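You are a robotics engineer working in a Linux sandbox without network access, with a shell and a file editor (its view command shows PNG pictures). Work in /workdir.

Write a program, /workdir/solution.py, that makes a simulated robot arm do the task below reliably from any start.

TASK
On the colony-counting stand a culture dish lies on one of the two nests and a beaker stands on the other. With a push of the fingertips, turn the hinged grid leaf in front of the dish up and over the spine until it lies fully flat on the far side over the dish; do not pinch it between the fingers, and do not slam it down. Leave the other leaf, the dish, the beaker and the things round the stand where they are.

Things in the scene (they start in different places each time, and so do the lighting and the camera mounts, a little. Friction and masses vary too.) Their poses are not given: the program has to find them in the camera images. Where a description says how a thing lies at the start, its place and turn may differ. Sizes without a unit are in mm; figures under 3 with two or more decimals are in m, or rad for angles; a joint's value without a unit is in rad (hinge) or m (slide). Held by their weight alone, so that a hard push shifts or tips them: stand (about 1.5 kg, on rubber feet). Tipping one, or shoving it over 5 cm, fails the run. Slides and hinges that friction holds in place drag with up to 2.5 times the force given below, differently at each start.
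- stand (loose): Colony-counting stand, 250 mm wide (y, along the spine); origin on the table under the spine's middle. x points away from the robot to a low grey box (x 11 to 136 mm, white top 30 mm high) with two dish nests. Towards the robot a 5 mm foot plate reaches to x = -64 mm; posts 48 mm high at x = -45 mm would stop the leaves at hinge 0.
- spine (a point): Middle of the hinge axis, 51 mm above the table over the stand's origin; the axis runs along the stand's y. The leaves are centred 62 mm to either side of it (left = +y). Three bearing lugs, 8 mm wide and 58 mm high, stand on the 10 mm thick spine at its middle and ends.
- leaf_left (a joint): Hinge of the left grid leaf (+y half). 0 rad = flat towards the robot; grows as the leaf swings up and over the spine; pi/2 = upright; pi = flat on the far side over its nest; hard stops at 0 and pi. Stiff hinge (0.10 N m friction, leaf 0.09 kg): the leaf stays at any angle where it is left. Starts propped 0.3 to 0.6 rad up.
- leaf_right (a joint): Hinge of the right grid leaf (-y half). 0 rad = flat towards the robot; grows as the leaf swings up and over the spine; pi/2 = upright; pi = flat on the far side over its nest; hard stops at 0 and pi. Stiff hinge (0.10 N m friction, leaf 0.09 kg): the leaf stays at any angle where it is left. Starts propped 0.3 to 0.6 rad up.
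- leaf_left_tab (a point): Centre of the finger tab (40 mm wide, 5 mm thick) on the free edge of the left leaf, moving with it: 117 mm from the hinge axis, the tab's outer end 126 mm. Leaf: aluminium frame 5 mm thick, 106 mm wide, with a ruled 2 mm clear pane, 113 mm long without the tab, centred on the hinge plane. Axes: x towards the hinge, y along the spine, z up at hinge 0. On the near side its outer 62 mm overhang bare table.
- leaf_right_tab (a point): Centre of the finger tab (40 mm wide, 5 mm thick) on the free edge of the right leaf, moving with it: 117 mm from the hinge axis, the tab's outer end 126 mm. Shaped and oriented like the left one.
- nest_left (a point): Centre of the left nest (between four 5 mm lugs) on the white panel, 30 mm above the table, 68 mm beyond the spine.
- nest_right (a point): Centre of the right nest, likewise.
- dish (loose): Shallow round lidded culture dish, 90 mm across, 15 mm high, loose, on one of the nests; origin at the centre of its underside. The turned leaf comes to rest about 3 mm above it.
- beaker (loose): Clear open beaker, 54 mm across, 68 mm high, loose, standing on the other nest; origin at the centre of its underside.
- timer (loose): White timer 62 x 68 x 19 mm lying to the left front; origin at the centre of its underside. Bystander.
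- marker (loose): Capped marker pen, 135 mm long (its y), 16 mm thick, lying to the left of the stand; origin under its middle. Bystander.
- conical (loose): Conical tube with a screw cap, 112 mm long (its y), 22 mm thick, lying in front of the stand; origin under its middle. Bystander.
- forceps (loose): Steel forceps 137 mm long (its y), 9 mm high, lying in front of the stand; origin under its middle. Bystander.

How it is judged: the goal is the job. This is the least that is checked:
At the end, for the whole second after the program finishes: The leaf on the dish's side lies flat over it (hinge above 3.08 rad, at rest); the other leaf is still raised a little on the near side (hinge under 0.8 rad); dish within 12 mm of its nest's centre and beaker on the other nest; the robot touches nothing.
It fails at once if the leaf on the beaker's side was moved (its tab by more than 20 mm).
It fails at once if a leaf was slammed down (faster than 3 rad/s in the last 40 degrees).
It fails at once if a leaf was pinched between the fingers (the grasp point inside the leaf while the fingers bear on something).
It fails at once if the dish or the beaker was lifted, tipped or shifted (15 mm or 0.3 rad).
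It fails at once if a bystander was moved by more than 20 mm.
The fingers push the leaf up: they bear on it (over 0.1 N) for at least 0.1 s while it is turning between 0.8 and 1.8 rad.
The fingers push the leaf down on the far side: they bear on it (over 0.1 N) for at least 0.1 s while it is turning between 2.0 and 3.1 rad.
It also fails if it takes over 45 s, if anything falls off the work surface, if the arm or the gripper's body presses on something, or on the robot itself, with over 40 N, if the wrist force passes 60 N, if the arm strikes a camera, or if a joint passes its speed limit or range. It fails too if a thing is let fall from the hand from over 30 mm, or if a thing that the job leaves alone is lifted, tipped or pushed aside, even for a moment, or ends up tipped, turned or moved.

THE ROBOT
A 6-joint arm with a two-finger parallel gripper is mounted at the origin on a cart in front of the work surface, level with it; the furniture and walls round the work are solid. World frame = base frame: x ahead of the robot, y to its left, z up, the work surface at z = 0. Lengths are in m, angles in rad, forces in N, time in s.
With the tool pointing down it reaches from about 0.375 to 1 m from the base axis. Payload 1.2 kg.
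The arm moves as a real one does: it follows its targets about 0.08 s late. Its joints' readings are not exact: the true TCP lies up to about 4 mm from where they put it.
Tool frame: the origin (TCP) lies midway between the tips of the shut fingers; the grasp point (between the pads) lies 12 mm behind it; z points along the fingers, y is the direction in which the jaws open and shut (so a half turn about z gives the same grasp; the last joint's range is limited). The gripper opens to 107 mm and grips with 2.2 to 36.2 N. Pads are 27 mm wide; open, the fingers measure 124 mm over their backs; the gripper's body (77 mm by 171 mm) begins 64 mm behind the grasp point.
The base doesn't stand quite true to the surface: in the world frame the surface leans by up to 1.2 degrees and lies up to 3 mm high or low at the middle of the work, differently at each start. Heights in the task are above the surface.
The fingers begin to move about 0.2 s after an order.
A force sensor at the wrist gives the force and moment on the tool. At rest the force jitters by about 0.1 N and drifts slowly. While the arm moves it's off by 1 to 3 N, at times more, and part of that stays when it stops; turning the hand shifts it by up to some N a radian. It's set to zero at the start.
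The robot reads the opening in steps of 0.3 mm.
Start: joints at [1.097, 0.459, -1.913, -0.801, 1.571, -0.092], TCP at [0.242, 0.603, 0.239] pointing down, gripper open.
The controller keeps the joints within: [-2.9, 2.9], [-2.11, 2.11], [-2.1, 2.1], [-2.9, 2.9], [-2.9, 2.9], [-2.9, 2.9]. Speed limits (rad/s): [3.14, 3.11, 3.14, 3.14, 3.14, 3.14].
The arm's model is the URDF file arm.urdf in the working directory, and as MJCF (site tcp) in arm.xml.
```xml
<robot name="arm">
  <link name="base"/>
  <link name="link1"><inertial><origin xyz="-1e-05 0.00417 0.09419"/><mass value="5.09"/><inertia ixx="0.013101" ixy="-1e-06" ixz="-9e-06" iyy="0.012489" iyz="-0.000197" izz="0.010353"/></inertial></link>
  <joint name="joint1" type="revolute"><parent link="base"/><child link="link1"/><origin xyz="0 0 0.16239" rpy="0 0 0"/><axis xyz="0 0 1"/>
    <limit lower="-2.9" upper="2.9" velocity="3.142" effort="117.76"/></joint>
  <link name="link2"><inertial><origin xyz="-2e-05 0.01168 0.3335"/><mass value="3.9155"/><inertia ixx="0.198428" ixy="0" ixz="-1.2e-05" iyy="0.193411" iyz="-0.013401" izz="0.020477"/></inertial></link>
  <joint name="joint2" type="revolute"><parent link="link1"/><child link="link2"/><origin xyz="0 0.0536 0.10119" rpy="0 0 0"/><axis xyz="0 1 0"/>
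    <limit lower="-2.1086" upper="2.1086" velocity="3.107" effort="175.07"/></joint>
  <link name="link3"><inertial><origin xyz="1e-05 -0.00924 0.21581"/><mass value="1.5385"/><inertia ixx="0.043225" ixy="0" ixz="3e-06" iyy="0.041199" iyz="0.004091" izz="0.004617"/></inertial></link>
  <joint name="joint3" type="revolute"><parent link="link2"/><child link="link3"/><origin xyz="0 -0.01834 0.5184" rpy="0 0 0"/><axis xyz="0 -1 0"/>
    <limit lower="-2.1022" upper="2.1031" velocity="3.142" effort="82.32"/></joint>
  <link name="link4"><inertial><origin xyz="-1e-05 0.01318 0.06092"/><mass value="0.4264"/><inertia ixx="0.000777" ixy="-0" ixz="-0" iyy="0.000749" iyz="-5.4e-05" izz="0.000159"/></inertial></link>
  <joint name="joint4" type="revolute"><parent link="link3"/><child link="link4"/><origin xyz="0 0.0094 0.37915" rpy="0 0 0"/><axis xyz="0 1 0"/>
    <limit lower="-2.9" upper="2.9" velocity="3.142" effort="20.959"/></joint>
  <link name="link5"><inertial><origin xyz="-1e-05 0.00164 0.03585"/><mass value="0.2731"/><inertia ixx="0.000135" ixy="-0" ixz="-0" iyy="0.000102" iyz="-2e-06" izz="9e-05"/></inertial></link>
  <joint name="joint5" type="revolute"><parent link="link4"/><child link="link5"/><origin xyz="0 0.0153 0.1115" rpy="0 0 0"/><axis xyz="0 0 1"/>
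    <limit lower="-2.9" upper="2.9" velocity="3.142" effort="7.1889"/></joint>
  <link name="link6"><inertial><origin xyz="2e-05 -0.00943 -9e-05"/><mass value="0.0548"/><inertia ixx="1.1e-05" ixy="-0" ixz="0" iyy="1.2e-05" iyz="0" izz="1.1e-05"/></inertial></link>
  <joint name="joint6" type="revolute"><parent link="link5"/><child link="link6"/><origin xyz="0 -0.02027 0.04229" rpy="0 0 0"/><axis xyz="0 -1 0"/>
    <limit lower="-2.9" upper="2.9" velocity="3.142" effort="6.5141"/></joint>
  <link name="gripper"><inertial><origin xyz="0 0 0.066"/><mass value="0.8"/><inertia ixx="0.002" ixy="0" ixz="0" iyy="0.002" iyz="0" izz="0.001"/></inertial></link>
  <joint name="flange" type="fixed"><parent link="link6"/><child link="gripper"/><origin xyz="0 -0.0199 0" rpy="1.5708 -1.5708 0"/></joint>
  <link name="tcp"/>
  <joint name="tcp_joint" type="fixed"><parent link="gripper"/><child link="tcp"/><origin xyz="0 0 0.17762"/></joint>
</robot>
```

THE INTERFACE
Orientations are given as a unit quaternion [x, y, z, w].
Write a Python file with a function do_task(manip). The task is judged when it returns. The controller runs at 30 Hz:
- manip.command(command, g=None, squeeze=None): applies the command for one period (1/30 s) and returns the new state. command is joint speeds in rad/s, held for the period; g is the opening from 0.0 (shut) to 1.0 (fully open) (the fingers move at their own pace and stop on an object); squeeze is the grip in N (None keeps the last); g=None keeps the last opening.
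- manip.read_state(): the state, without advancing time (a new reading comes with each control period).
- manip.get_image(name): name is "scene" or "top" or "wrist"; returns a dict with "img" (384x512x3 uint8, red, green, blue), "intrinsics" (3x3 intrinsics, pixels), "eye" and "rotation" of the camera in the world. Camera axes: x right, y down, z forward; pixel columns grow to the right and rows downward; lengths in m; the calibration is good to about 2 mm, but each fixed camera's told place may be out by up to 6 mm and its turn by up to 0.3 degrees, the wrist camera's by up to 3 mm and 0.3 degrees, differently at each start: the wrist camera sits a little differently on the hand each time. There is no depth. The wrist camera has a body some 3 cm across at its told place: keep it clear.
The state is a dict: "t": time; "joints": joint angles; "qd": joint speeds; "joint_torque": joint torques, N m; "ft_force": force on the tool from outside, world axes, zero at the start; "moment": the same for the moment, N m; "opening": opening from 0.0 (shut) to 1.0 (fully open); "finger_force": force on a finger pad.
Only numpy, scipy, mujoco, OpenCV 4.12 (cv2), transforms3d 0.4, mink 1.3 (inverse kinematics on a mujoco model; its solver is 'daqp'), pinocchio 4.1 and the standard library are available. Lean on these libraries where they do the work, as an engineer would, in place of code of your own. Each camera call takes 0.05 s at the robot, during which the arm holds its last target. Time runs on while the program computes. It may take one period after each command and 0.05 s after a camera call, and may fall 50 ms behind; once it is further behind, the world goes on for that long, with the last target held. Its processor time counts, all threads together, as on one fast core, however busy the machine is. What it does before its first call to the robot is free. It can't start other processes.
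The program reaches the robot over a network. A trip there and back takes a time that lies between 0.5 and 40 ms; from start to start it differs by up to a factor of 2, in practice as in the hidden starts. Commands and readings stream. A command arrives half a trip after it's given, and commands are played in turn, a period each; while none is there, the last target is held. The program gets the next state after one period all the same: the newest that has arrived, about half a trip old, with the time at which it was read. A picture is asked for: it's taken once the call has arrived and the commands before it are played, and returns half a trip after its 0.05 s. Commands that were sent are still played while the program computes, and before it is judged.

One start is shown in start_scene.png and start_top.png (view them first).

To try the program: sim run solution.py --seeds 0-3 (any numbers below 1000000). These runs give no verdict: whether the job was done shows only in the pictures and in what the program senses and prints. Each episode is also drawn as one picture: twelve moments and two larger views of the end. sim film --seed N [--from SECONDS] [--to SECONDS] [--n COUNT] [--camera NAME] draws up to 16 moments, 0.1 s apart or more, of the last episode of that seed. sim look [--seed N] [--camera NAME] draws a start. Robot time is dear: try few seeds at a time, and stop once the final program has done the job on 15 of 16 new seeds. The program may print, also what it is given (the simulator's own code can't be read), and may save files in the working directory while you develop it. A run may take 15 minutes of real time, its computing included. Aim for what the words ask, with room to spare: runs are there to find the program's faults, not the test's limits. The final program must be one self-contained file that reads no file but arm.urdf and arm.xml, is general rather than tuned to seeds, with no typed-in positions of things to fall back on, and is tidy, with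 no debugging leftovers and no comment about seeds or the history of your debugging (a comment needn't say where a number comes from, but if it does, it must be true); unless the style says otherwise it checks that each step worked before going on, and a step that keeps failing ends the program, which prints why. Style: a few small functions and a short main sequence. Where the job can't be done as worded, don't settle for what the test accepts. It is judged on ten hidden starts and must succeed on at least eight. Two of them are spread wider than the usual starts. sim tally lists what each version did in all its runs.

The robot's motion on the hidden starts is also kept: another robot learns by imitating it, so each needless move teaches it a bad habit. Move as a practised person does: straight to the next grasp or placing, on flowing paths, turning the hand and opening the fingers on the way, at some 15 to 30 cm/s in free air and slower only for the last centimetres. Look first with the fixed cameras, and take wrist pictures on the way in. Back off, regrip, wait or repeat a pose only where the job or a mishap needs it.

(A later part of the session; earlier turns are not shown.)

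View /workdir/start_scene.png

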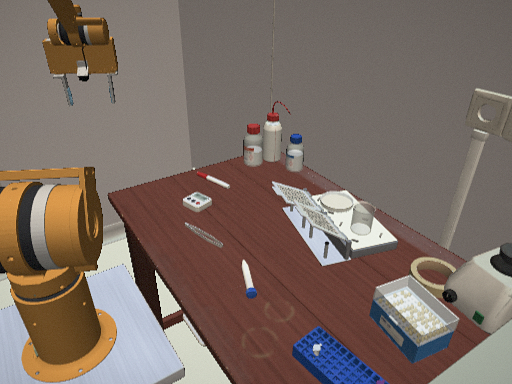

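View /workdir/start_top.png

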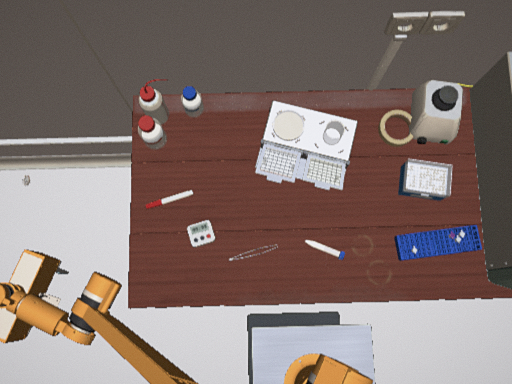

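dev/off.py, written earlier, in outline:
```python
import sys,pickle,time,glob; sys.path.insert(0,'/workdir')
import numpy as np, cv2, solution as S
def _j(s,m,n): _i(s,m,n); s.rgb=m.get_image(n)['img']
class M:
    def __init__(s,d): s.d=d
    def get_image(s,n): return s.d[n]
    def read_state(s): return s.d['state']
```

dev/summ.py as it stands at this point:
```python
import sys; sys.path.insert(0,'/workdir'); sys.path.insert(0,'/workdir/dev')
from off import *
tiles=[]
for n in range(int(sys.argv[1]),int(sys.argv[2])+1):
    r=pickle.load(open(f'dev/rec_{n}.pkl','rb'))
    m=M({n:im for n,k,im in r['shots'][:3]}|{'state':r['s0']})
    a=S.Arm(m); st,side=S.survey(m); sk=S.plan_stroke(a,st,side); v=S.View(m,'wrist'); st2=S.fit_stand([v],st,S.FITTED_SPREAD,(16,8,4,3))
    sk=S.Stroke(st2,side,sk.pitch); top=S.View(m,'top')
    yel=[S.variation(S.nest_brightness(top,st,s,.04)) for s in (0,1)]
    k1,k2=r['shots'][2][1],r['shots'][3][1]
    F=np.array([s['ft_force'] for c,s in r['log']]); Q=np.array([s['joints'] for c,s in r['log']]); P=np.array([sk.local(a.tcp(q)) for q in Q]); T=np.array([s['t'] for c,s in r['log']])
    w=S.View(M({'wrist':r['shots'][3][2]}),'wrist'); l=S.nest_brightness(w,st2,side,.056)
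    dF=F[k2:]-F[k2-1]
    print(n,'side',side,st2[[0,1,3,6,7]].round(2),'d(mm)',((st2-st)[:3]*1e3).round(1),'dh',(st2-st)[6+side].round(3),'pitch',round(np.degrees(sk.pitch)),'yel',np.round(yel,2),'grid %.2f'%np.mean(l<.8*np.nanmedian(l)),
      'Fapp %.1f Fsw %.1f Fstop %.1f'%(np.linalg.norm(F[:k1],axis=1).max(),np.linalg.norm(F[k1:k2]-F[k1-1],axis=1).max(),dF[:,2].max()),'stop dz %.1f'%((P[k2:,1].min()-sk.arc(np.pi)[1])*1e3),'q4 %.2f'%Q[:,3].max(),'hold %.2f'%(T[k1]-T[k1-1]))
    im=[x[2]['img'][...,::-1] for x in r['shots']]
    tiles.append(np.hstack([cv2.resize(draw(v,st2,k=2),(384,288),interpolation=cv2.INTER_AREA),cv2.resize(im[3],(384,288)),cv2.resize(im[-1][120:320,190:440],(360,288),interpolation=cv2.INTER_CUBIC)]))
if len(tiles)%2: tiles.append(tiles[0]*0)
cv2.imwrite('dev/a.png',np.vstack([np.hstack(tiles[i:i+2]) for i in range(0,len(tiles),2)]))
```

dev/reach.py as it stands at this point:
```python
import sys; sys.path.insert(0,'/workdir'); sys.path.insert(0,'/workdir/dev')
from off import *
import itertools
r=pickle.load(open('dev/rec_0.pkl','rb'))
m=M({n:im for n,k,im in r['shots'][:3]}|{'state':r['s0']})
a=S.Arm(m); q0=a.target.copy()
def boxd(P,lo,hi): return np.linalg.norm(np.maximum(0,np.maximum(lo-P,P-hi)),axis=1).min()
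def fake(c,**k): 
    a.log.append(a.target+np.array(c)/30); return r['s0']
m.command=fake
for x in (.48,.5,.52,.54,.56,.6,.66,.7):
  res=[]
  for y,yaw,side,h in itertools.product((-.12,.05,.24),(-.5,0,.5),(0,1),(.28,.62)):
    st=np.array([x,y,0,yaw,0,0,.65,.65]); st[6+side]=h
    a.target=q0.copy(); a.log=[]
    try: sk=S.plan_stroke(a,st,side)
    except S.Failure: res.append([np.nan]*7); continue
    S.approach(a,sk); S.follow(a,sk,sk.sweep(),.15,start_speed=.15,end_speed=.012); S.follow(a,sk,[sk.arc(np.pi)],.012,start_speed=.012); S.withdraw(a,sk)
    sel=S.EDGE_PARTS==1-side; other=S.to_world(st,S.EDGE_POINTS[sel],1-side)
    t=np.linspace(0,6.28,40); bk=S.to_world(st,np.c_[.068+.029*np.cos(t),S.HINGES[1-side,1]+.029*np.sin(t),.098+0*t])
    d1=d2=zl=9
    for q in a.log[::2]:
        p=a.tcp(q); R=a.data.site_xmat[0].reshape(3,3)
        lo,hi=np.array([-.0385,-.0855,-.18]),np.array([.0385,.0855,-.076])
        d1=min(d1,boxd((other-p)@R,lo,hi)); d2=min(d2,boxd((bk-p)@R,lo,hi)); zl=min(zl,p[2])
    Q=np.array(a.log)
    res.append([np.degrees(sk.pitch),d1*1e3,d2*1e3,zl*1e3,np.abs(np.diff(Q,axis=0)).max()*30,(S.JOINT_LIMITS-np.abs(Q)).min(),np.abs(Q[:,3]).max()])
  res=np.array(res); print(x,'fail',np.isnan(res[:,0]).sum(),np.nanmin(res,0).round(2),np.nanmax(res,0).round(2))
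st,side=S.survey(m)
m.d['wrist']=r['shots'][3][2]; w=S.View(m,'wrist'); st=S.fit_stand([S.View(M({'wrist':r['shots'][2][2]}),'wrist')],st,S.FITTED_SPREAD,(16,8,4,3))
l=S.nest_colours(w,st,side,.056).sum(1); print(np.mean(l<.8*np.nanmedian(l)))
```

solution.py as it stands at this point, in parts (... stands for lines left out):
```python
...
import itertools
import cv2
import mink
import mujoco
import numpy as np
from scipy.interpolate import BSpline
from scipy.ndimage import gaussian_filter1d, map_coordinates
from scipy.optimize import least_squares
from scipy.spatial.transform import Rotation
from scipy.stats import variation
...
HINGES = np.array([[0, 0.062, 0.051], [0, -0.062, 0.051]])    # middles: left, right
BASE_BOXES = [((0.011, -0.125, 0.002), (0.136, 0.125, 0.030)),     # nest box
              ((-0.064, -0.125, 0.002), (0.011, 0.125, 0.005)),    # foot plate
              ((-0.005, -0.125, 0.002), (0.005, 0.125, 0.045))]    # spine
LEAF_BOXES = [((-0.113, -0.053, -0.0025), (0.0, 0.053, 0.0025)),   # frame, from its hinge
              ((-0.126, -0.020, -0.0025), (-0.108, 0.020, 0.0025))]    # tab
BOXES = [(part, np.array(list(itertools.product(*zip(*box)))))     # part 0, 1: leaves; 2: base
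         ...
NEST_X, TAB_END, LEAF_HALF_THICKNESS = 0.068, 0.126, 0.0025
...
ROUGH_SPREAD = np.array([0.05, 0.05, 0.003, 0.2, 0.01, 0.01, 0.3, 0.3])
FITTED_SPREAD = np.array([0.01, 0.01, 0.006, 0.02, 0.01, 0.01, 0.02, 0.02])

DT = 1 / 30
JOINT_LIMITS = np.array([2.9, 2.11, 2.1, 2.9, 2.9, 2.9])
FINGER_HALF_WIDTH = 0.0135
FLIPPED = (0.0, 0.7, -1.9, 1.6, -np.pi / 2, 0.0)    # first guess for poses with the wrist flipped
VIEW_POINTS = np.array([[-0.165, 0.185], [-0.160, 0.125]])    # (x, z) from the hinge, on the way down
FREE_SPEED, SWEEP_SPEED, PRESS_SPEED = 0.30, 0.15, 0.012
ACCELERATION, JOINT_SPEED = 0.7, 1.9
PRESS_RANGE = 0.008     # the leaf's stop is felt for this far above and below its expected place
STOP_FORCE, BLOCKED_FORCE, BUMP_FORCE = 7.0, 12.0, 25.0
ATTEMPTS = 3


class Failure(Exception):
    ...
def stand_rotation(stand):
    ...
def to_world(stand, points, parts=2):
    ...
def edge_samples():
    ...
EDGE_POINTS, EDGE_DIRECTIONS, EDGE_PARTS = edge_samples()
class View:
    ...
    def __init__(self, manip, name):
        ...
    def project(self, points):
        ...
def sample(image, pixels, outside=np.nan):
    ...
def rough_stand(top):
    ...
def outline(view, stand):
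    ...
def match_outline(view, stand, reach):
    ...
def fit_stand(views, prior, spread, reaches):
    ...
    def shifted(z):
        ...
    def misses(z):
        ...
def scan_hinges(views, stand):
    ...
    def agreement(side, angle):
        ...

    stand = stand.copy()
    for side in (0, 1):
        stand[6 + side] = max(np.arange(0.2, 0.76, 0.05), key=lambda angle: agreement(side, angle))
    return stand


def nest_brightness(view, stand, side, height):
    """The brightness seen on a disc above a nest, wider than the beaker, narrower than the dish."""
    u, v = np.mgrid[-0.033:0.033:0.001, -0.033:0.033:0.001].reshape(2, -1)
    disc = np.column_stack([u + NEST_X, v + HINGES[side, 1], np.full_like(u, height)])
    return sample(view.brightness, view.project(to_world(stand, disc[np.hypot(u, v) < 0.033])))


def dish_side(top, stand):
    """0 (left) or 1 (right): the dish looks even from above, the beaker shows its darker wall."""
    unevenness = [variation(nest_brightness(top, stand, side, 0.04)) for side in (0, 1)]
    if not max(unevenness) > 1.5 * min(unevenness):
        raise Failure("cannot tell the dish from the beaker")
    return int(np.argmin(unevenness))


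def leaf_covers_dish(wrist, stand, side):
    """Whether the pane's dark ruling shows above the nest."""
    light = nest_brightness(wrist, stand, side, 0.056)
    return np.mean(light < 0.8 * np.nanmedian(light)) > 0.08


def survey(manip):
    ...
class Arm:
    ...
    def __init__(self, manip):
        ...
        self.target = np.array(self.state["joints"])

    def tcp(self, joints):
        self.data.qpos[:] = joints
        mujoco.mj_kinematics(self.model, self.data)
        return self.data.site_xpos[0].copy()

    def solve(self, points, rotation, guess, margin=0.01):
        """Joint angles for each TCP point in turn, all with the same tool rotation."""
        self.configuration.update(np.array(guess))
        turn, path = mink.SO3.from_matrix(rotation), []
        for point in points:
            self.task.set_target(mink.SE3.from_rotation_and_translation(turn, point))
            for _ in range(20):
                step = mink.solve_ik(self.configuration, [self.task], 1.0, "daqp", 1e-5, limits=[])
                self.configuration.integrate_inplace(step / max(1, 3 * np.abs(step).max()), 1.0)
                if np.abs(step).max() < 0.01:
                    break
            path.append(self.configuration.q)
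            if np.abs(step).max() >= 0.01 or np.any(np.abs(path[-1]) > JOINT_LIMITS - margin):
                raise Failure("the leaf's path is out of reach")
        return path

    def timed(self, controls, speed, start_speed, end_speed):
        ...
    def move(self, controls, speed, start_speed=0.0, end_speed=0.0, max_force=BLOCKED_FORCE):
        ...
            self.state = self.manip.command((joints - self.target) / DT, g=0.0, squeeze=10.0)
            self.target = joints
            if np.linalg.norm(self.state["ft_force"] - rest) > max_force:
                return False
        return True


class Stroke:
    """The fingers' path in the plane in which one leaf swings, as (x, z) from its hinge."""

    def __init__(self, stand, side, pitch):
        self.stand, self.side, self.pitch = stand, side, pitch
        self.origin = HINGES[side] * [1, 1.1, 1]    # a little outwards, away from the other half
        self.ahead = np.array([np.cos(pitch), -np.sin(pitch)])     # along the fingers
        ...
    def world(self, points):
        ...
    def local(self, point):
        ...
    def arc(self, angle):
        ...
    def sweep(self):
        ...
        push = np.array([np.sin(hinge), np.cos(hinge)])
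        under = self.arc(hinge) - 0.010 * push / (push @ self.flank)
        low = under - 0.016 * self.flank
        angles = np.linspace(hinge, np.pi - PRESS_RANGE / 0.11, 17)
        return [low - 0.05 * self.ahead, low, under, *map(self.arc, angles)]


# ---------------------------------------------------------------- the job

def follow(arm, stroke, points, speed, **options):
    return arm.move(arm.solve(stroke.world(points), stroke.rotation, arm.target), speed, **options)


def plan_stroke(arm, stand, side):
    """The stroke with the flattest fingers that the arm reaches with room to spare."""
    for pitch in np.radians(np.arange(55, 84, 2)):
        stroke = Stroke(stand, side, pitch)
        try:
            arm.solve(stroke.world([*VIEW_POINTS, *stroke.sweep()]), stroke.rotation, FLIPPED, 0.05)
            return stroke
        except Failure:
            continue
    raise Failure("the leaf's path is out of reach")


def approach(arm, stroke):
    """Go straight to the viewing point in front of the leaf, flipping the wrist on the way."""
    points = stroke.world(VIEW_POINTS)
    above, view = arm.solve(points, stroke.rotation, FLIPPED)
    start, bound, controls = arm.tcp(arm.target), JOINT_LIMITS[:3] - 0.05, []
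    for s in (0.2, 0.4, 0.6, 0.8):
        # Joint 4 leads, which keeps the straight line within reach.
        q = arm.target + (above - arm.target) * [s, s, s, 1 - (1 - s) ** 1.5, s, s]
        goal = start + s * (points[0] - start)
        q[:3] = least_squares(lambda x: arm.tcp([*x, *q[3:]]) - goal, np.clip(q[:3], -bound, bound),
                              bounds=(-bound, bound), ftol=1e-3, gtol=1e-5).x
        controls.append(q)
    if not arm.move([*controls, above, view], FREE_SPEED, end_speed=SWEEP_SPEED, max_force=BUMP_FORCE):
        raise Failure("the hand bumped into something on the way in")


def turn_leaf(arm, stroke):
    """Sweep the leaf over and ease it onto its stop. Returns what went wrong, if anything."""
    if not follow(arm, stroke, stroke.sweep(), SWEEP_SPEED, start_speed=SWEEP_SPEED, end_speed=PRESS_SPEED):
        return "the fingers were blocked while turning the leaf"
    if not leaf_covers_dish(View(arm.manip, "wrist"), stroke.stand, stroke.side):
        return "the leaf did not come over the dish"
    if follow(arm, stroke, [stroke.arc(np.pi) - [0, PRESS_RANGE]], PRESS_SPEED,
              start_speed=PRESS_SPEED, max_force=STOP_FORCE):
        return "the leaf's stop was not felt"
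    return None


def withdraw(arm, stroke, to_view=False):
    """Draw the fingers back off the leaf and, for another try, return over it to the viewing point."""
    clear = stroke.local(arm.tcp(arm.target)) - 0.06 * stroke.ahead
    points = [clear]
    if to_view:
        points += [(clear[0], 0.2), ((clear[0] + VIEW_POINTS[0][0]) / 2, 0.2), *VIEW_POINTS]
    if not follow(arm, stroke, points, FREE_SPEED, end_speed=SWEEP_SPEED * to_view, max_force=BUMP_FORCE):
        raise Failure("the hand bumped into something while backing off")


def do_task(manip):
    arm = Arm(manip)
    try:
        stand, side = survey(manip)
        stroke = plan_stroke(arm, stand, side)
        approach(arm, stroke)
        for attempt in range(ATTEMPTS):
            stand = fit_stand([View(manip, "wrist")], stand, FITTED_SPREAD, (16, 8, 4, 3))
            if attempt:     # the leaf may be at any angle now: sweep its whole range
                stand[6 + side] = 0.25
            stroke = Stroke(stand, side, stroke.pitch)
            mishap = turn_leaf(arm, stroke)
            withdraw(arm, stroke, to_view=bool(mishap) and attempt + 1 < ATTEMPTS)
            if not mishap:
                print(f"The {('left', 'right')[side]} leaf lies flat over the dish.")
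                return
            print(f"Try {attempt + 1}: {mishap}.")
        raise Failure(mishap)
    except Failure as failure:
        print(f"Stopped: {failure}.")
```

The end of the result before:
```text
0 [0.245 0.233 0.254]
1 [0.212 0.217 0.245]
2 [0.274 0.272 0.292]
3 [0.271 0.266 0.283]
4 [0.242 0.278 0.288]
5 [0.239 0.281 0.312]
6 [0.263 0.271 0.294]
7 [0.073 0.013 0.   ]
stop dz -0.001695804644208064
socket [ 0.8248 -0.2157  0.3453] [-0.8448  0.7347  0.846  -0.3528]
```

```bash
cd /workdir; cat > dev/wall.py <<'E'
import sys; sys.path.insert(0,'/workdir'); sys.path.insert(0,'/workdir/dev')
from off import *
ims=[]
for n in range(len(glob.glob('dev/rec_*'))):
    r=pickle.load(open(f'dev/rec_{n}.pkl','rb'))
    m=M({n:im for n,k,im in r['shots'][:3]}|{'state':r['s0']}); a=S.Arm(m); J=[]
    for c,s in r['log']: a.tcp(s['joints']); J.append(a.data.xpos[4].copy())
    J=np.array(J); print(n,'joint4 farthest',J[J[:,0].argmax()])
    if n in (4,7):
        ims.append(r['shots'][-1][2]['img']); a.tcp(r['log'][-1][1]['joints']); v=S.View(M({'scene':r['shots'][-1][2]}),'scene'); im=cv2.resize(ims[-1][...,::-1],None,fx=3,fy=3,interpolation=cv2.INTER_CUBIC)
        for dy in (-.1,-.05,0,.05):
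          c=a.data.xpos[4]+a.data.xmat[4].reshape(3,3)[:,1]*dy; R=a.data.xmat[4].reshape(3,3)
          for t in np.linspace(0,6.28,30): cv2.circle(im,tuple(((v.project(c+.035*(R[:,0]*np.cos(t)+R[:,2]*np.sin(t)))+.5)*3).astype(int).tolist()),1,(0,255,0),-1)
        ims[-1]=im[:800,700:]
cv2.imwrite('dev/a.png',np.hstack(ims))
m=M(pickle.load(open('dev/start_0.pkl','rb'))); t=S.View(m,'top')
for px in ([150,97],[300,97],[400,97]): print('edge',S.least_squares(lambda p:t.project(np.r_[p,0])-px,[.8,0]).x)
cv2.imwrite('dev/b.png',np.hstack([cv2.resize(m.d['top']['img'][0:160,340:512,::-1],None,fx=5,fy=5,interpolation=cv2.INTER_CUBIC),cv2.resize(m.d['scene']['img'][60:260,380:512,::-1],None,fx=4,fy=4,interpolation=cv2.INTER_CUBIC)]))
E
OMP_NUM_THREADS=1 python3 dev/wall.py
```

View /workdir/dev/a.png

View /workdir/dev/b.png

```text
0 joint4 farthest [ 0.7265 -0.0049  0.3258]
1 joint4 farthest [ 0.7159 -0.0979  0.3198]
2 joint4 farthest [ 0.7101 -0.1837  0.3264]
3 joint4 farthest [0.6984 0.2697 0.3254]
4 joint4 farthest [0.7419 0.1321 0.326 ]
5 joint4 farthest [0.6954 0.153  0.3238]
6 joint4 farthest [0.7308 0.0561 0.3259]
7 joint4 farthest [ 0.7585 -0.1073  0.3345]
edge [0.8212 0.4613]
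edge [0.8174 0.019 ]
edge [ 0.8149 -0.2743]
```

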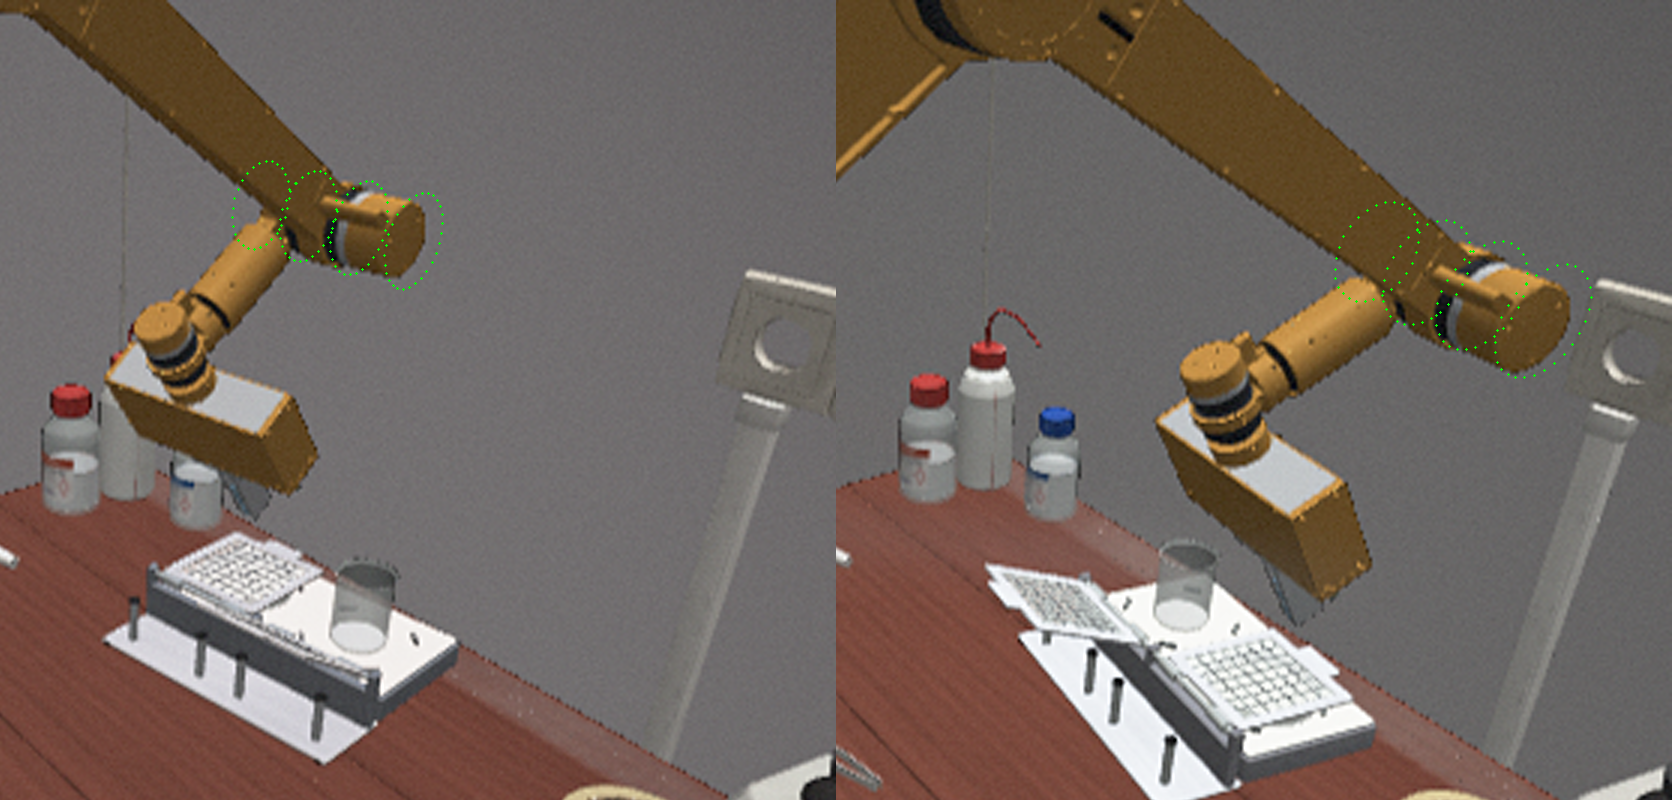

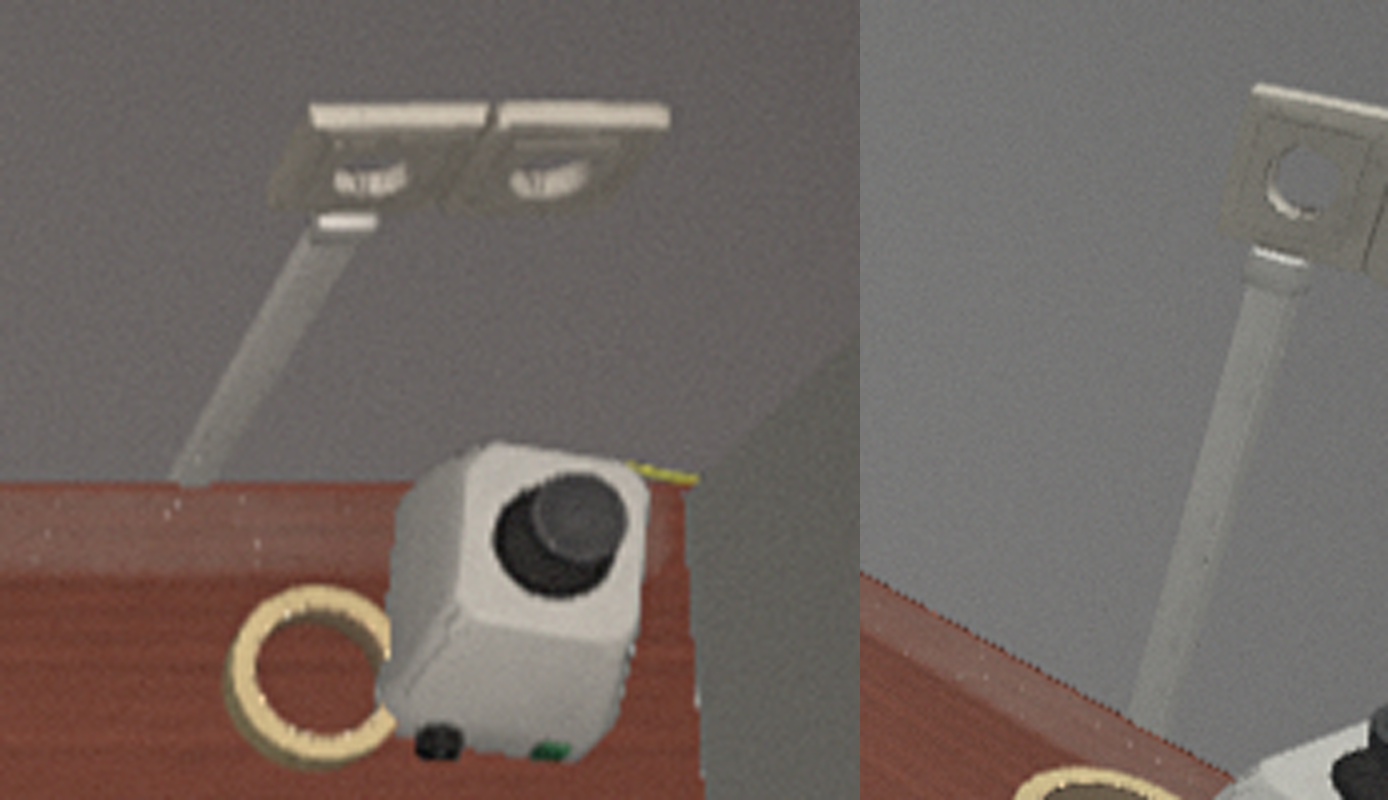

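```bash
cd /workdir; python3 - <<'E'
s=open('solution.py').read()
a=s.index('class Stroke:'); b=s.index('# ---------------------------------------------------------------- the job')
s=s[:a]+'''def finger_axes(pitch):
    """Unit (x, z) vectors along fingers that point `pitch` below level, and out of their upper edge."""
    return np.array([np.cos(pitch), -np.sin(pitch)]), np.array([np.sin(pitch), np.cos(pitch)])


class Stroke:
    """Hand poses in the plane in which one leaf swings: (x, z) from its hinge, and pitch."""

    def __init__(self, stand, side, pitch):
        self.stand, self.side, self.pitch = stand, side, pitch
        self.origin = HINGES[side] * [1, 1.1, 1]    # a little outwards, away from the other half
        self.way_in = [(-0.165, 0.185, pitch), (-0.160, 0.125, pitch)]    # ends at the viewing pose

    def world(self, poses):
        """The TCP's position and rotation for each pose."""
        x, z, pitch = np.transpose(poses)
        points = to_world(self.stand, np.column_stack([x, np.zeros_like(x), z]) + self.origin)
        tilts = Rotation.from_rotvec(np.outer(np.pi / 2 + pitch, [0, 1, 0])).as_matrix()
        return list(zip(points, stand_rotation(self.stand) @ tilts))

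    def local(self, point, rotation):
        """The inverse of `world`, for one pose."""
        axes = stand_rotation(self.stand)
        x, _, z = (point - self.stand[:3]) @ axes - self.origin
        return np.array([x, z, np.arcsin(-rotation[:, 2] @ axes[:, 2])])

    def arc(self, angle):
        """The pose in which the fingers bear on the tab at this hinge angle."""
        pitch = np.interp(angle, [np.pi / 2, np.pi], [self.pitch, END_PITCH])
        ahead, flank = finger_axes(pitch)
        inward, push = finger_axes(angle)    # along the leaf to its hinge, and the way it swings
        overlap = 0.017 - 0.012 * np.cos(max(angle, pitch)) ** 2    # keeps the contact on the tab
        tab_end = -TAB_END * inward - LEAF_HALF_THICKNESS * push
        if angle < pitch:    # the tab's end rides on the fingers' upper edge
            point = tab_end + (overlap + 0.008 * (pitch - angle)) * ahead - FINGER_HALF_WIDTH * flank
        else:                # their tips bear on its face
            point = tab_end + overlap * inward - FINGER_HALF_WIDTH * abs(push @ flank) * push
        return np.append(point, pitch)

    def sweep(self):
        """Down past the tab's end, up under it, and round to just short of flat."""
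        hinge = self.stand[6 + self.side]
        (ahead, flank), (_, push) = finger_axes(self.pitch), finger_axes(hinge)
        under = self.arc(hinge)[:2] - 0.010 * push / (push @ flank)
        low = under - 0.016 * flank
        scoop = [(*point, self.pitch) for point in (low - 0.05 * ahead, low, under)]
        return scoop + [self.arc(angle) for angle in np.linspace(hinge, np.pi - PRESS_RANGE / 0.11, 17)]


'''+s[b:]
def rep(a,b):
    global s
    assert a in s,a
    s=s.replace(a,b)
rep('''    def solve(self, points, rotation, guess, margin=0.01):
        """Joint angles for each TCP point in turn, all with the same tool rotation."""
        self.configuration.update(np.array(guess))
        turn, path = mink.SO3.from_matrix(rotation), []
        for point in points:
''','''    def pose(self):
        """The TCP's position and rotation at the present target."""
        return self.tcp(self.target), self.data.site_xmat[0].reshape(3, 3).copy()

    def solve(self, poses, guess, margin=0.01):
        """Joint angles for each TCP pose in turn, at least `margin` inside their limits."""
        self.configuration.update(np.array(guess))
        path = []
        for point, rotation in poses:
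            turn = mink.SO3.from_matrix(rotation)
''')
rep('''def follow(arm, stroke, points, speed, **options):
    return arm.move(arm.solve(stroke.world(points), stroke.rotation, arm.target), speed, **options)''','''def follow(arm, stroke, poses, speed, **options):
    return arm.move(arm.solve(stroke.world(poses), arm.target), speed, **options)''')
rep("arm.solve(stroke.world([*VIEW_POINTS, *stroke.sweep()]), stroke.rotation, FLIPPED, 0.05)","arm.solve(stroke.world(stroke.way_in + stroke.sweep()), FLIPPED, margin=0.05)")
rep('''    points = stroke.world(VIEW_POINTS)
    above, view = arm.solve(points, stroke.rotation, FLIPPED)
    start, bound, controls = arm.tcp(arm.target), JOINT_LIMITS[:3] - 0.05, []
''','''    above, view = arm.solve(stroke.world(stroke.way_in), FLIPPED)
    start, end = arm.tcp(arm.target), arm.tcp(above)
    bound, controls = JOINT_LIMITS[:3] - 0.05, []
''')
rep("s * (points[0] - start)","s * (end - start)")
rep("viewing point in front","viewing pose in front")
rep("[0, PRESS_RANGE]]","[0, PRESS_RANGE, 0]]")
a=s.index('def withdraw'); b=s.index('def do_task')
s=s[:a]+'''def withdraw(arm, stroke, again):
    """Draw the fingers back off the leaf and, for another try, return over it to the viewing pose."""
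    *point, pitch = stroke.local(*arm.pose())
    x, z = point - 0.06 * finger_axes(pitch)[0]
    poses = [(x, z, pitch)]
    if again:
        poses += [(x, 0.2, pitch), ((x + stroke.way_in[0][0]) / 2, 0.2, stroke.pitch), *stroke.way_in]
    if not follow(arm, stroke, poses, FREE_SPEED, end_speed=SWEEP_SPEED if again else 0.0,
                  max_force=BUMP_FORCE):
        raise Failure("the hand bumped into something while backing off")


'''+s[b:]
rep("to_view=bool","again=bool")
rep("VIEW_POINTS = np.array([[-0.165, 0.185], [-0.160, 0.125]])    # (x, z) from the hinge, on the way down\n","END_PITCH = np.radians(47)    # flatter fingers on the far side keep the wrist off the back wall\n")
rep('''def nest_brightness(view, stand, side, height):
    """The brightness seen on a disc above a nest, wider than the beaker, narrower than the dish."""
    u, v = np.mgrid[-0.033:0.033:0.001, -0.033:0.033:0.001].reshape(2, -1)''','''def nest_brightness(view, stand, side, height, radius):
    """The brightness seen on a disc above a nest."""
    u, v = np.mgrid[-radius:radius:0.001, -radius:radius:0.001].reshape(2, -1)''')
rep("np.hypot(u, v) < 0.033","np.hypot(u, v) < radius")
rep("side, 0.04))","side, 0.04, 0.033))"); rep("side, 0.056)","side, 0.056, 0.02)"); rep(")) > 0.08",")) > 0.1")
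open('solution.py','w').write(s)
o=open('dev/summ.py').read()
o=o.replace("s,.04))","s,.04,.033))").replace("side,.056)","side,.056,.02)").replace("sk.local(a.tcp(q))","sk.local(a.tcp(q),np.eye(3))").replace("'q4 %.2f'","'j4x %.3f'%max((a.tcp(q),a.data.xpos[4,0])[1] for q in Q),'q4 %.2f'")
open('dev/summ.py','w').write(o)
o=open('dev/reach.py').read()
o=o[:o.index('st,side=S.survey')].replace("S.withdraw(a,sk)","S.withdraw(a,sk,False)").replace("np.abs(Q[:,3]).max()]","np.abs(Q[:,3]).max(),max((a.tcp(q),a.data.xpos[4,0])[1] for q in Q)]").replace("]*7","]*8").replace("(.48,.5,.52,.54,.56,.6,.66,.7)","(.52,.54,.6,.63,.66)").replace("(-.5,0,.5)","(-.4,0,.4)").replace("(-.12,.05,.24)","(-.1,.05,.2)")
open('dev/reach.py','w').write(o)
E
OMP_NUM_THREADS=1 python3 dev/reach.py; cat solution.py
```

```text
0.52 fail 2 [55.   16.51 18.93 32.08  1.45  0.05  1.85  0.59] [83.   55.56 19.04 62.99  1.9   0.19  2.26  0.66]
0.54 fail 0 [55.   18.87 18.93 34.01  1.42  0.05  1.87  0.6 ] [81.   55.57 19.04 62.99  1.91  0.19  2.24  0.67]
0.6 fail 0 [55.   35.45 18.93 41.03  1.38  0.05  1.84  0.65] [67.   55.57 19.03 62.99  1.9   0.19  2.21  0.73]
0.63 fail 0 [55.   43.85 18.93 43.82  1.34  0.05  1.85  0.68] [59.   55.57 19.03 62.99  1.9   0.19  2.24  0.76]
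0.66 fail 0 [55.   47.41 18.93 45.1   1.29  0.06  1.91  0.71] [55.   55.57 19.03 62.99  1.9   0.19  2.31  0.79]
"""Turn the grid leaf in front of the culture dish over the spine until it lies flat.

The shut fingers slip under the leaf's tab, pointing forward and down, and push it round the
hinge in one sweep. That pose is only within reach with the wrist flipped (joint 5 negative),
so the wrist flips on the way in.
"""
import itertools

import cv2
import mink
import mujoco
import numpy as np
from scipy.interpolate import BSpline
from scipy.ndimage import gaussian_filter1d, map_coordinates
from scipy.optimize import least_squares
from scipy.spatial.transform import Rotation
from scipy.stats import variation

cv2.setNumThreads(1)

# The stand in its own frame. A box is (lower corner, upper corner).
HINGES = np.array([[0, 0.062, 0.051], [0, -0.062, 0.051]])    # middles: left, right
BASE_BOXES = [((0.011, -0.125, 0.002), (0.136, 0.125, 0.030)),     # nest box
              ((-0.064, -0.125, 0.002), (0.011, 0.125, 0.005)),    # foot plate
              ((-0.005, -0.125, 0.002), (0.005, 0.125, 0.045))]    # spine
LEAF_BOXES = [((-0.113, -0.053, -0.0025), (0.0, 0.053, 0.0025)),   # frame, from its hinge
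              ((-0.126, -0.020, -0.0025), (-0.108, 0.020, 0.0025))]    # tab
BOXES = [(part, np.array(list(itertools.product(*zip(*box)))))     # part 0, 1: leaves; 2: base
         for part, boxes in enumerate((LEAF_BOXES, LEAF_BOXES, BASE_BOXES)) for box in boxes]
NEST_X, TAB_END, LEAF_HALF_THICKNESS = 0.068, 0.126, 0.0025

# An estimate of the stand is [x, y, z, yaw, pitch, roll, left hinge, right hinge].
ROUGH_SPREAD = np.array([0.05, 0.05, 0.003, 0.2, 0.01, 0.01, 0.3, 0.3])
FITTED_SPREAD = np.array([0.01, 0.01, 0.006, 0.02, 0.01, 0.01, 0.02, 0.02])

DT = 1 / 30
JOINT_LIMITS = np.array([2.9, 2.11, 2.1, 2.9, 2.9, 2.9])
FINGER_HALF_WIDTH = 0.0135
FLIPPED = (0.0, 0.7, -1.9, 1.6, -np.pi / 2, 0.0)    # first guess for poses with the wrist flipped
END_PITCH = np.radians(47)    # flatter fingers on the far side keep the wrist off the back wall
FREE_SPEED, SWEEP_SPEED, PRESS_SPEED = 0.30, 0.15, 0.012
ACCELERATION, JOINT_SPEED = 0.7, 1.9
PRESS_RANGE = 0.008     # the leaf's stop is felt for this far above and below its expected place
STOP_FORCE, BLOCKED_FORCE, BUMP_FORCE = 7.0, 12.0, 25.0
ATTEMPTS = 3


class Failure(Exception):
    """A step did not work; the message says why."""


# ---------------------------------------------------------------- seeing

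def stand_rotation(stand):
    return Rotation.from_euler("ZYX", stand[3:6]).as_matrix()


def to_world(stand, points, parts=2):
    """Points given in the frames of their parts, in the world frame."""
    turns = Rotation.from_rotvec(np.outer([*stand[6:], 0], [0, 1, 0])).as_matrix()
    origins = np.vstack([HINGES, np.zeros(3)])
    points = np.einsum("...ij,...j->...i", turns[parts], points) + origins[parts]
    return points @ stand_rotation(stand).T + stand[:3]


def edge_samples():
    """Points along the long edges of the boxes, each with its edge's direction and its part."""
    rows = []
    for part, corners in BOXES:
        for a, b in itertools.combinations(corners, 2):
            length = np.linalg.norm(b - a)
            if np.count_nonzero(b - a) == 1 and length > 0.015:
                count = int(length / 0.009)
                rows += [[*a + (b - a) * (k + 0.5) / count, *(b - a) / length, part]
                         for k in range(count)]
    rows = np.array(rows)
    return rows[:, :3], rows[:, 3:6], rows[:, 6].astype(int)


EDGE_POINTS, EDGE_DIRECTIONS, EDGE_PARTS = edge_samples()


class View:
    """One picture. Its `grey` map is 0 on the red table and 1 on the colourless stand."""

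    def __init__(self, manip, name):
        shot = manip.get_image(name)
        rgb = shot["img"].astype(np.float32) + 1
        self.brightness = cv2.cvtColor(rgb, cv2.COLOR_RGB2GRAY)
        self.grey = np.clip((rgb[..., 1] / rgb[..., 0] - 0.68) / 0.2, 0, 1)
        self.eye = np.array(shot["eye"])
        self.matrix = shot["intrinsics"] @ Rotation.from_quat(shot["rotation"]).as_matrix().T
        self.place_error = 0.001 if name == "wrist" else 0.005

    def project(self, points):
        p = (points - self.eye) @ self.matrix.T
        return p[..., :2] / np.maximum(p[..., 2:], 0.01)


def sample(image, pixels, outside=np.nan):
    return map_coordinates(image, [pixels[..., 1], pixels[..., 0]], order=1, cval=outside)


def rough_stand(top):
    """Match the stand's footprint, at every turn, to the top picture laid flat."""
    cell, half = 0.005, 40
    x, y = np.mgrid[0.2:1.0:cell, -0.55:0.55:cell]
    flat = sample(top.grey, top.project(np.dstack([x, y, np.full_like(x, 0.045)])), 0.0)
    u, v = np.mgrid[-half:half + 1, -half:half + 1] * cell
    best, stand = 0.4, None
    for yaw in np.arange(-0.8, 0.81, 0.05):
        along, across = u * np.cos(yaw) + v * np.sin(yaw), v * np.cos(yaw) - u * np.sin(yaw)
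        beyond = np.maximum(np.abs(along - 0.008) - 0.128, np.abs(across) - 0.125)
        inside, rim = beyond < 0, (beyond >= 0) & (beyond < 0.02)
        kernel = (inside / inside.sum() - rim / rim.sum()).astype(np.float32)
        score = cv2.matchTemplate(flat, kernel, cv2.TM_CCORR)
        if score.max() > best:
            at = tuple(np.add(np.unravel_index(score.argmax(), score.shape), half))
            best, stand = score.max(), np.array([x[at], y[at], 0, yaw, 0, 0, 0.45, 0.45])
    if stand is None:
        raise Failure("the stand is not in the top picture")
    return stand


def outline(view, stand):
    """The edge samples on the stand's outline: their indices, pixels and outward normals."""
    pixels = view.project(to_world(stand, EDGE_POINTS, EDGE_PARTS))
    along = view.project(to_world(stand, EDGE_POINTS + 0.001 * EDGE_DIRECTIONS, EDGE_PARTS)) - pixels
    normals = along[:, ::-1] * [1, -1] / (np.linalg.norm(along, axis=1, keepdims=True) + 1e-9)
    index = np.tile(np.arange(len(pixels)), 2)
    pixels, normals = pixels[index], np.vstack([normals, -normals])
    for part, corners in BOXES:
        hull = cv2.convexHull(view.project(to_world(stand, corners, part)).astype(np.float32))[:, 0]
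        outward = (np.roll(hull, -1, axis=0) - hull)[:, ::-1] * [1, -1]
        free = ((pixels + 0.1 * normals) @ outward.T > (hull * outward).sum(axis=1)).any(axis=1)
        index, pixels, normals = index[free], pixels[free], normals[free]
    return index, pixels, normals


def match_outline(view, stand, reach):
    """Move each outline point along its normal to the nearest step from stand to table."""
    index, pixels, normals = outline(view, stand)
    steps = np.arange(-reach - 2, reach + 2.1, 0.25)
    profile = sample(view.grey, pixels[:, None] + steps[:, None] * normals[:, None])
    drop = np.nan_to_num(-gaussian_filter1d(profile, 3, order=1, mode="nearest") * 4)
    best = (drop * np.exp(-0.5 * (steps / reach) ** 2)).argmax(axis=1)
    found = (drop.max(axis=1) > 0.25) & (np.abs(steps[best]) < reach)
    return index[found], (pixels + steps[best, None] * normals)[found], normals[found]


def fit_stand(views, prior, spread, reaches):
    """Fit the stand's outline to the pictures, letting each camera be a little out of place."""
    spread = np.concatenate([spread, np.repeat([view.place_error for view in views], 3)])
    mean = np.concatenate([prior, np.zeros(3 * len(views))])

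    def shifted(z):
        values = mean + z * spread
        return [values[:8] + np.pad(shift, (0, 5)) for shift in values[8:].reshape(-1, 3)]

    def misses(z):
        return np.concatenate([
            ((view.project(to_world(stand, EDGE_POINTS[i], EDGE_PARTS[i])) - seen) * normals).sum(axis=1)
            for view, stand, (i, seen, normals) in zip(views, shifted(z), matches)])

    z = np.zeros(len(mean))
    for reach in reaches:
        matches = [match_outline(view, stand, reach) for view, stand in zip(views, shifted(z))]
        weights = 1 / np.hypot(1, misses(z) / (0.25 * reach))
        z = least_squares(lambda z: np.concatenate([weights * misses(z), z]), z,
                          method="lm", ftol=0.1).x
    if np.count_nonzero(np.abs(misses(z)) < 1.5) < 25 * len(views):
        raise Failure("the stand's outline does not fit the pictures")
    return (mean + z * spread)[:8]


def scan_hinges(views, stand):
    """Set each hinge to the angle at which most of the outline is seen."""
    def agreement(side, angle):
        stand[6 + side] = angle
        return sum(len(match_outline(view, stand, 3)[0]) / len(outline(view, stand)[0]) for view in views)

    stand = stand.copy()
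    for side in (0, 1):
        stand[6 + side] = max(np.arange(0.2, 0.76, 0.05), key=lambda angle: agreement(side, angle))
    return stand


def nest_brightness(view, stand, side, height, radius):
    """The brightness seen on a disc above a nest."""
    u, v = np.mgrid[-radius:radius:0.001, -radius:radius:0.001].reshape(2, -1)
    disc = np.column_stack([u + NEST_X, v + HINGES[side, 1], np.full_like(u, height)])
    return sample(view.brightness, view.project(to_world(stand, disc[np.hypot(u, v) < radius])))


def dish_side(top, stand):
    """0 (left) or 1 (right): the dish looks even from above, the beaker shows its darker wall."""
    unevenness = [variation(nest_brightness(top, stand, side, 0.04, 0.033)) for side in (0, 1)]
    if not max(unevenness) > 1.5 * min(unevenness):
        raise Failure("cannot tell the dish from the beaker")
    return int(np.argmin(unevenness))


def leaf_covers_dish(wrist, stand, side):
    """Whether the pane's dark ruling shows above the nest."""
    light = nest_brightness(wrist, stand, side, 0.056, 0.02)
    return np.mean(light < 0.8 * np.nanmedian(light)) > 0.1


def survey(manip):
    """The stand's pose and the dish's side, from the fixed cameras."""
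    views = top, _ = View(manip, "top"), View(manip, "scene")
    stand = fit_stand(views, rough_stand(top), ROUGH_SPREAD, (10, 7, 5))
    stand = fit_stand(views, scan_hinges(views, stand), ROUGH_SPREAD, (6, 4, 3))
    return stand, dish_side(top, stand)


# ---------------------------------------------------------------- moving

class Arm:
    """Kinematics, and motion along smooth joint paths."""

    def __init__(self, manip):
        self.manip = manip
        self.model = mujoco.MjModel.from_xml_path("arm.xml")
        self.data = mujoco.MjData(self.model)
        self.configuration = mink.Configuration(self.model)
        self.task = mink.FrameTask("tcp", "site", position_cost=1.0, orientation_cost=0.3)
        self.state = manip.read_state()
        self.target = np.array(self.state["joints"])

    def tcp(self, joints):
        self.data.qpos[:] = joints
        mujoco.mj_kinematics(self.model, self.data)
        return self.data.site_xpos[0].copy()

    def pose(self):
        """The TCP's position and rotation at the present target."""
        return self.tcp(self.target), self.data.site_xmat[0].reshape(3, 3).copy()

    def solve(self, poses, guess, margin=0.01):
        """Joint angles for each TCP pose in turn, at least `margin` inside their limits."""
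        self.configuration.update(np.array(guess))
        path = []
        for point, rotation in poses:
            turn = mink.SO3.from_matrix(rotation)
            self.task.set_target(mink.SE3.from_rotation_and_translation(turn, point))
            for _ in range(20):
                step = mink.solve_ik(self.configuration, [self.task], 1.0, "daqp", 1e-5, limits=[])
                self.configuration.integrate_inplace(step / max(1, 3 * np.abs(step).max()), 1.0)
                if np.abs(step).max() < 0.01:
                    break
            path.append(self.configuration.q)
            if np.abs(step).max() >= 0.01 or np.any(np.abs(path[-1]) > JOINT_LIMITS - margin):
                raise Failure("the leaf's path is out of reach")
        return path

    def timed(self, controls, speed, start_speed, end_speed):
        """One joint target per period along the B-spline from the present target."""
        controls = np.vstack([self.target, controls])
        degree = min(3, len(controls) - 1)
        knots = np.pad(np.linspace(0, 1, len(controls) - degree + 1), degree, mode="edge")
        joints = BSpline(knots, controls, degree)(np.linspace(0, 1, 300))
        moves = np.diff(np.hstack([[self.tcp(q) for q in joints], 0.06 * joints]), axis=0)
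        lengths = np.linalg.norm(moves, axis=1)     # TCP travel, with a share for joint travel
        bends = np.linalg.norm(np.diff(moves / lengths[:, None], axis=0), axis=1) / lengths[1:]
        by_joints = JOINT_SPEED * lengths / np.abs(np.diff(joints, axis=0)).max(axis=1)
        limits = np.minimum(np.minimum(speed, by_joints[1:]) ** 2, ACCELERATION / (bends + 1e-9))
        squares = np.concatenate([[start_speed ** 2], limits, [end_speed ** 2]])
        travel = np.concatenate([[0], np.cumsum(lengths)])
        speeds = np.sqrt((squares + 2 * ACCELERATION * np.abs(travel[:, None] - travel)).min(axis=1))
        times = np.concatenate([[0], np.cumsum(2 * lengths / (speeds[1:] + speeds[:-1]))])
        ticks = np.linspace(0, times[-1], int(np.ceil(times[-1] / DT)) + 1)[1:]
        return np.column_stack([np.interp(ticks, times, angle) for angle in joints.T])

    def move(self, controls, speed, start_speed=0.0, end_speed=0.0, max_force=BLOCKED_FORCE):
        """Follow a path with the fingers shut; False if a change of force cut it short."""
        rest = np.array(self.state["ft_force"])
        for joints in self.timed(controls, speed, start_speed, end_speed):
            self.state = self.manip.command((joints - self.target) / DT, g=0.0, squeeze=10.0)
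            self.target = joints
            if np.linalg.norm(self.state["ft_force"] - rest) > max_force:
                return False
        return True


def finger_axes(pitch):
    """Unit (x, z) vectors along fingers that point `pitch` below level, and out of their upper edge."""
    return np.array([np.cos(pitch), -np.sin(pitch)]), np.array([np.sin(pitch), np.cos(pitch)])


class Stroke:
    """Hand poses in the plane in which one leaf swings: (x, z) from its hinge, and pitch."""

    def __init__(self, stand, side, pitch):
        self.stand, self.side, self.pitch = stand, side, pitch
        self.origin = HINGES[side] * [1, 1.1, 1]    # a little outwards, away from the other half
        self.way_in = [(-0.165, 0.185, pitch), (-0.160, 0.125, pitch)]    # ends at the viewing pose

    def world(self, poses):
        """The TCP's position and rotation for each pose."""
        x, z, pitch = np.transpose(poses)
        points = to_world(self.stand, np.column_stack([x, np.zeros_like(x), z]) + self.origin)
        tilts = Rotation.from_rotvec(np.outer(np.pi / 2 + pitch, [0, 1, 0])).as_matrix()
        return list(zip(points, stand_rotation(self.stand) @ tilts))

    def local(self, point, rotation):
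        """The inverse of `world`, for one pose."""
        axes = stand_rotation(self.stand)
        x, _, z = (point - self.stand[:3]) @ axes - self.origin
        return np.array([x, z, np.arcsin(-rotation[:, 2] @ axes[:, 2])])

    def arc(self, angle):
        """The pose in which the fingers bear on the tab at this hinge angle."""
        pitch = np.interp(angle, [np.pi / 2, np.pi], [self.pitch, END_PITCH])
        ahead, flank = finger_axes(pitch)
        inward, push = finger_axes(angle)    # along the leaf to its hinge, and the way it swings
        overlap = 0.017 - 0.012 * np.cos(max(angle, pitch)) ** 2    # keeps the contact on the tab
        tab_end = -TAB_END * inward - LEAF_HALF_THICKNESS * push
        if angle < pitch:    # the tab's end rides on the fingers' upper edge
            point = tab_end + (overlap + 0.008 * (pitch - angle)) * ahead - FINGER_HALF_WIDTH * flank
        else:                # their tips bear on its face
            point = tab_end + overlap * inward - FINGER_HALF_WIDTH * abs(push @ flank) * push
        return np.append(point, pitch)

    def sweep(self):
        """Down past the tab's end, up under it, and round to just short of flat."""
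        hinge = self.stand[6 + self.side]
        (ahead, flank), (_, push) = finger_axes(self.pitch), finger_axes(hinge)
        under = self.arc(hinge)[:2] - 0.010 * push / (push @ flank)
        low = under - 0.016 * flank
        scoop = [(*point, self.pitch) for point in (low - 0.05 * ahead, low, under)]
        return scoop + [self.arc(angle) for angle in np.linspace(hinge, np.pi - PRESS_RANGE / 0.11, 17)]


# ---------------------------------------------------------------- the job

def follow(arm, stroke, poses, speed, **options):
    return arm.move(arm.solve(stroke.world(poses), arm.target), speed, **options)


def plan_stroke(arm, stand, side):
    """The stroke with the flattest fingers that the arm reaches with room to spare."""
    for pitch in np.radians(np.arange(55, 84, 2)):
        stroke = Stroke(stand, side, pitch)
        try:
            arm.solve(stroke.world(stroke.way_in + stroke.sweep()), FLIPPED, margin=0.05)
            return stroke
        except Failure:
            continue
    raise Failure("the leaf's path is out of reach")


def approach(arm, stroke):
    """Go straight to the viewing pose in front of the leaf, flipping the wrist on the way."""
    above, view = arm.solve(stroke.world(stroke.way_in), FLIPPED)
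    start, end = arm.tcp(arm.target), arm.tcp(above)
    bound, controls = JOINT_LIMITS[:3] - 0.05, []
    for s in (0.2, 0.4, 0.6, 0.8):
        # Joint 4 leads, which keeps the straight line within reach.
        q = arm.target + (above - arm.target) * [s, s, s, 1 - (1 - s) ** 1.5, s, s]
        goal = start + s * (end - start)
        q[:3] = least_squares(lambda x: arm.tcp([*x, *q[3:]]) - goal, np.clip(q[:3], -bound, bound),
                              bounds=(-bound, bound), ftol=1e-3, gtol=1e-5).x
        controls.append(q)
    if not arm.move([*controls, above, view], FREE_SPEED, end_speed=SWEEP_SPEED, max_force=BUMP_FORCE):
        raise Failure("the hand bumped into something on the way in")


def turn_leaf(arm, stroke):
    """Sweep the leaf over and ease it onto its stop. Returns what went wrong, if anything."""
    if not follow(arm, stroke, stroke.sweep(), SWEEP_SPEED, start_speed=SWEEP_SPEED, end_speed=PRESS_SPEED):
        return "the fingers were blocked while turning the leaf"
    if not leaf_covers_dish(View(arm.manip, "wrist"), stroke.stand, stroke.side):
        return "the leaf did not come over the dish"
    if follow(arm, stroke, [stroke.arc(np.pi) - [0, PRESS_RANGE, 0]], PRESS_SPEED,
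              start_speed=PRESS_SPEED, max_force=STOP_FORCE):
        return "the leaf's stop was not felt"
    return None


def withdraw(arm, stroke, again):
    """Draw the fingers back off the leaf and, for another try, return over it to the viewing pose."""
    *point, pitch = stroke.local(*arm.pose())
    x, z = point - 0.06 * finger_axes(pitch)[0]
    poses = [(x, z, pitch)]
    if again:
        poses += [(x, 0.2, pitch), ((x + stroke.way_in[0][0]) / 2, 0.2, stroke.pitch), *stroke.way_in]
    if not follow(arm, stroke, poses, FREE_SPEED, end_speed=SWEEP_SPEED if again else 0.0,
                  max_force=BUMP_FORCE):
        raise Failure("the hand bumped into something while backing off")


def do_task(manip):
    arm = Arm(manip)
    try:
        stand, side = survey(manip)
        stroke = plan_stroke(arm, stand, side)
        approach(arm, stroke)
        for attempt in range(ATTEMPTS):
            stand = fit_stand([View(manip, "wrist")], stand, FITTED_SPREAD, (16, 8, 4, 3))
            if attempt:     # the leaf may be at any angle now: sweep its whole range
                stand[6 + side] = 0.25
            stroke = Stroke(stand, side, stroke.pitch)
            mishap = turn_leaf(arm, stroke)
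            withdraw(arm, stroke, again=bool(mishap) and attempt + 1 < ATTEMPTS)
            if not mishap:
                print(f"The {('left', 'right')[side]} leaf lies flat over the dish.")
                return
            print(f"Try {attempt + 1}: {mishap}.")
        raise Failure(mishap)
    except Failure as failure:
        print(f"Stopped: {failure}.")
```

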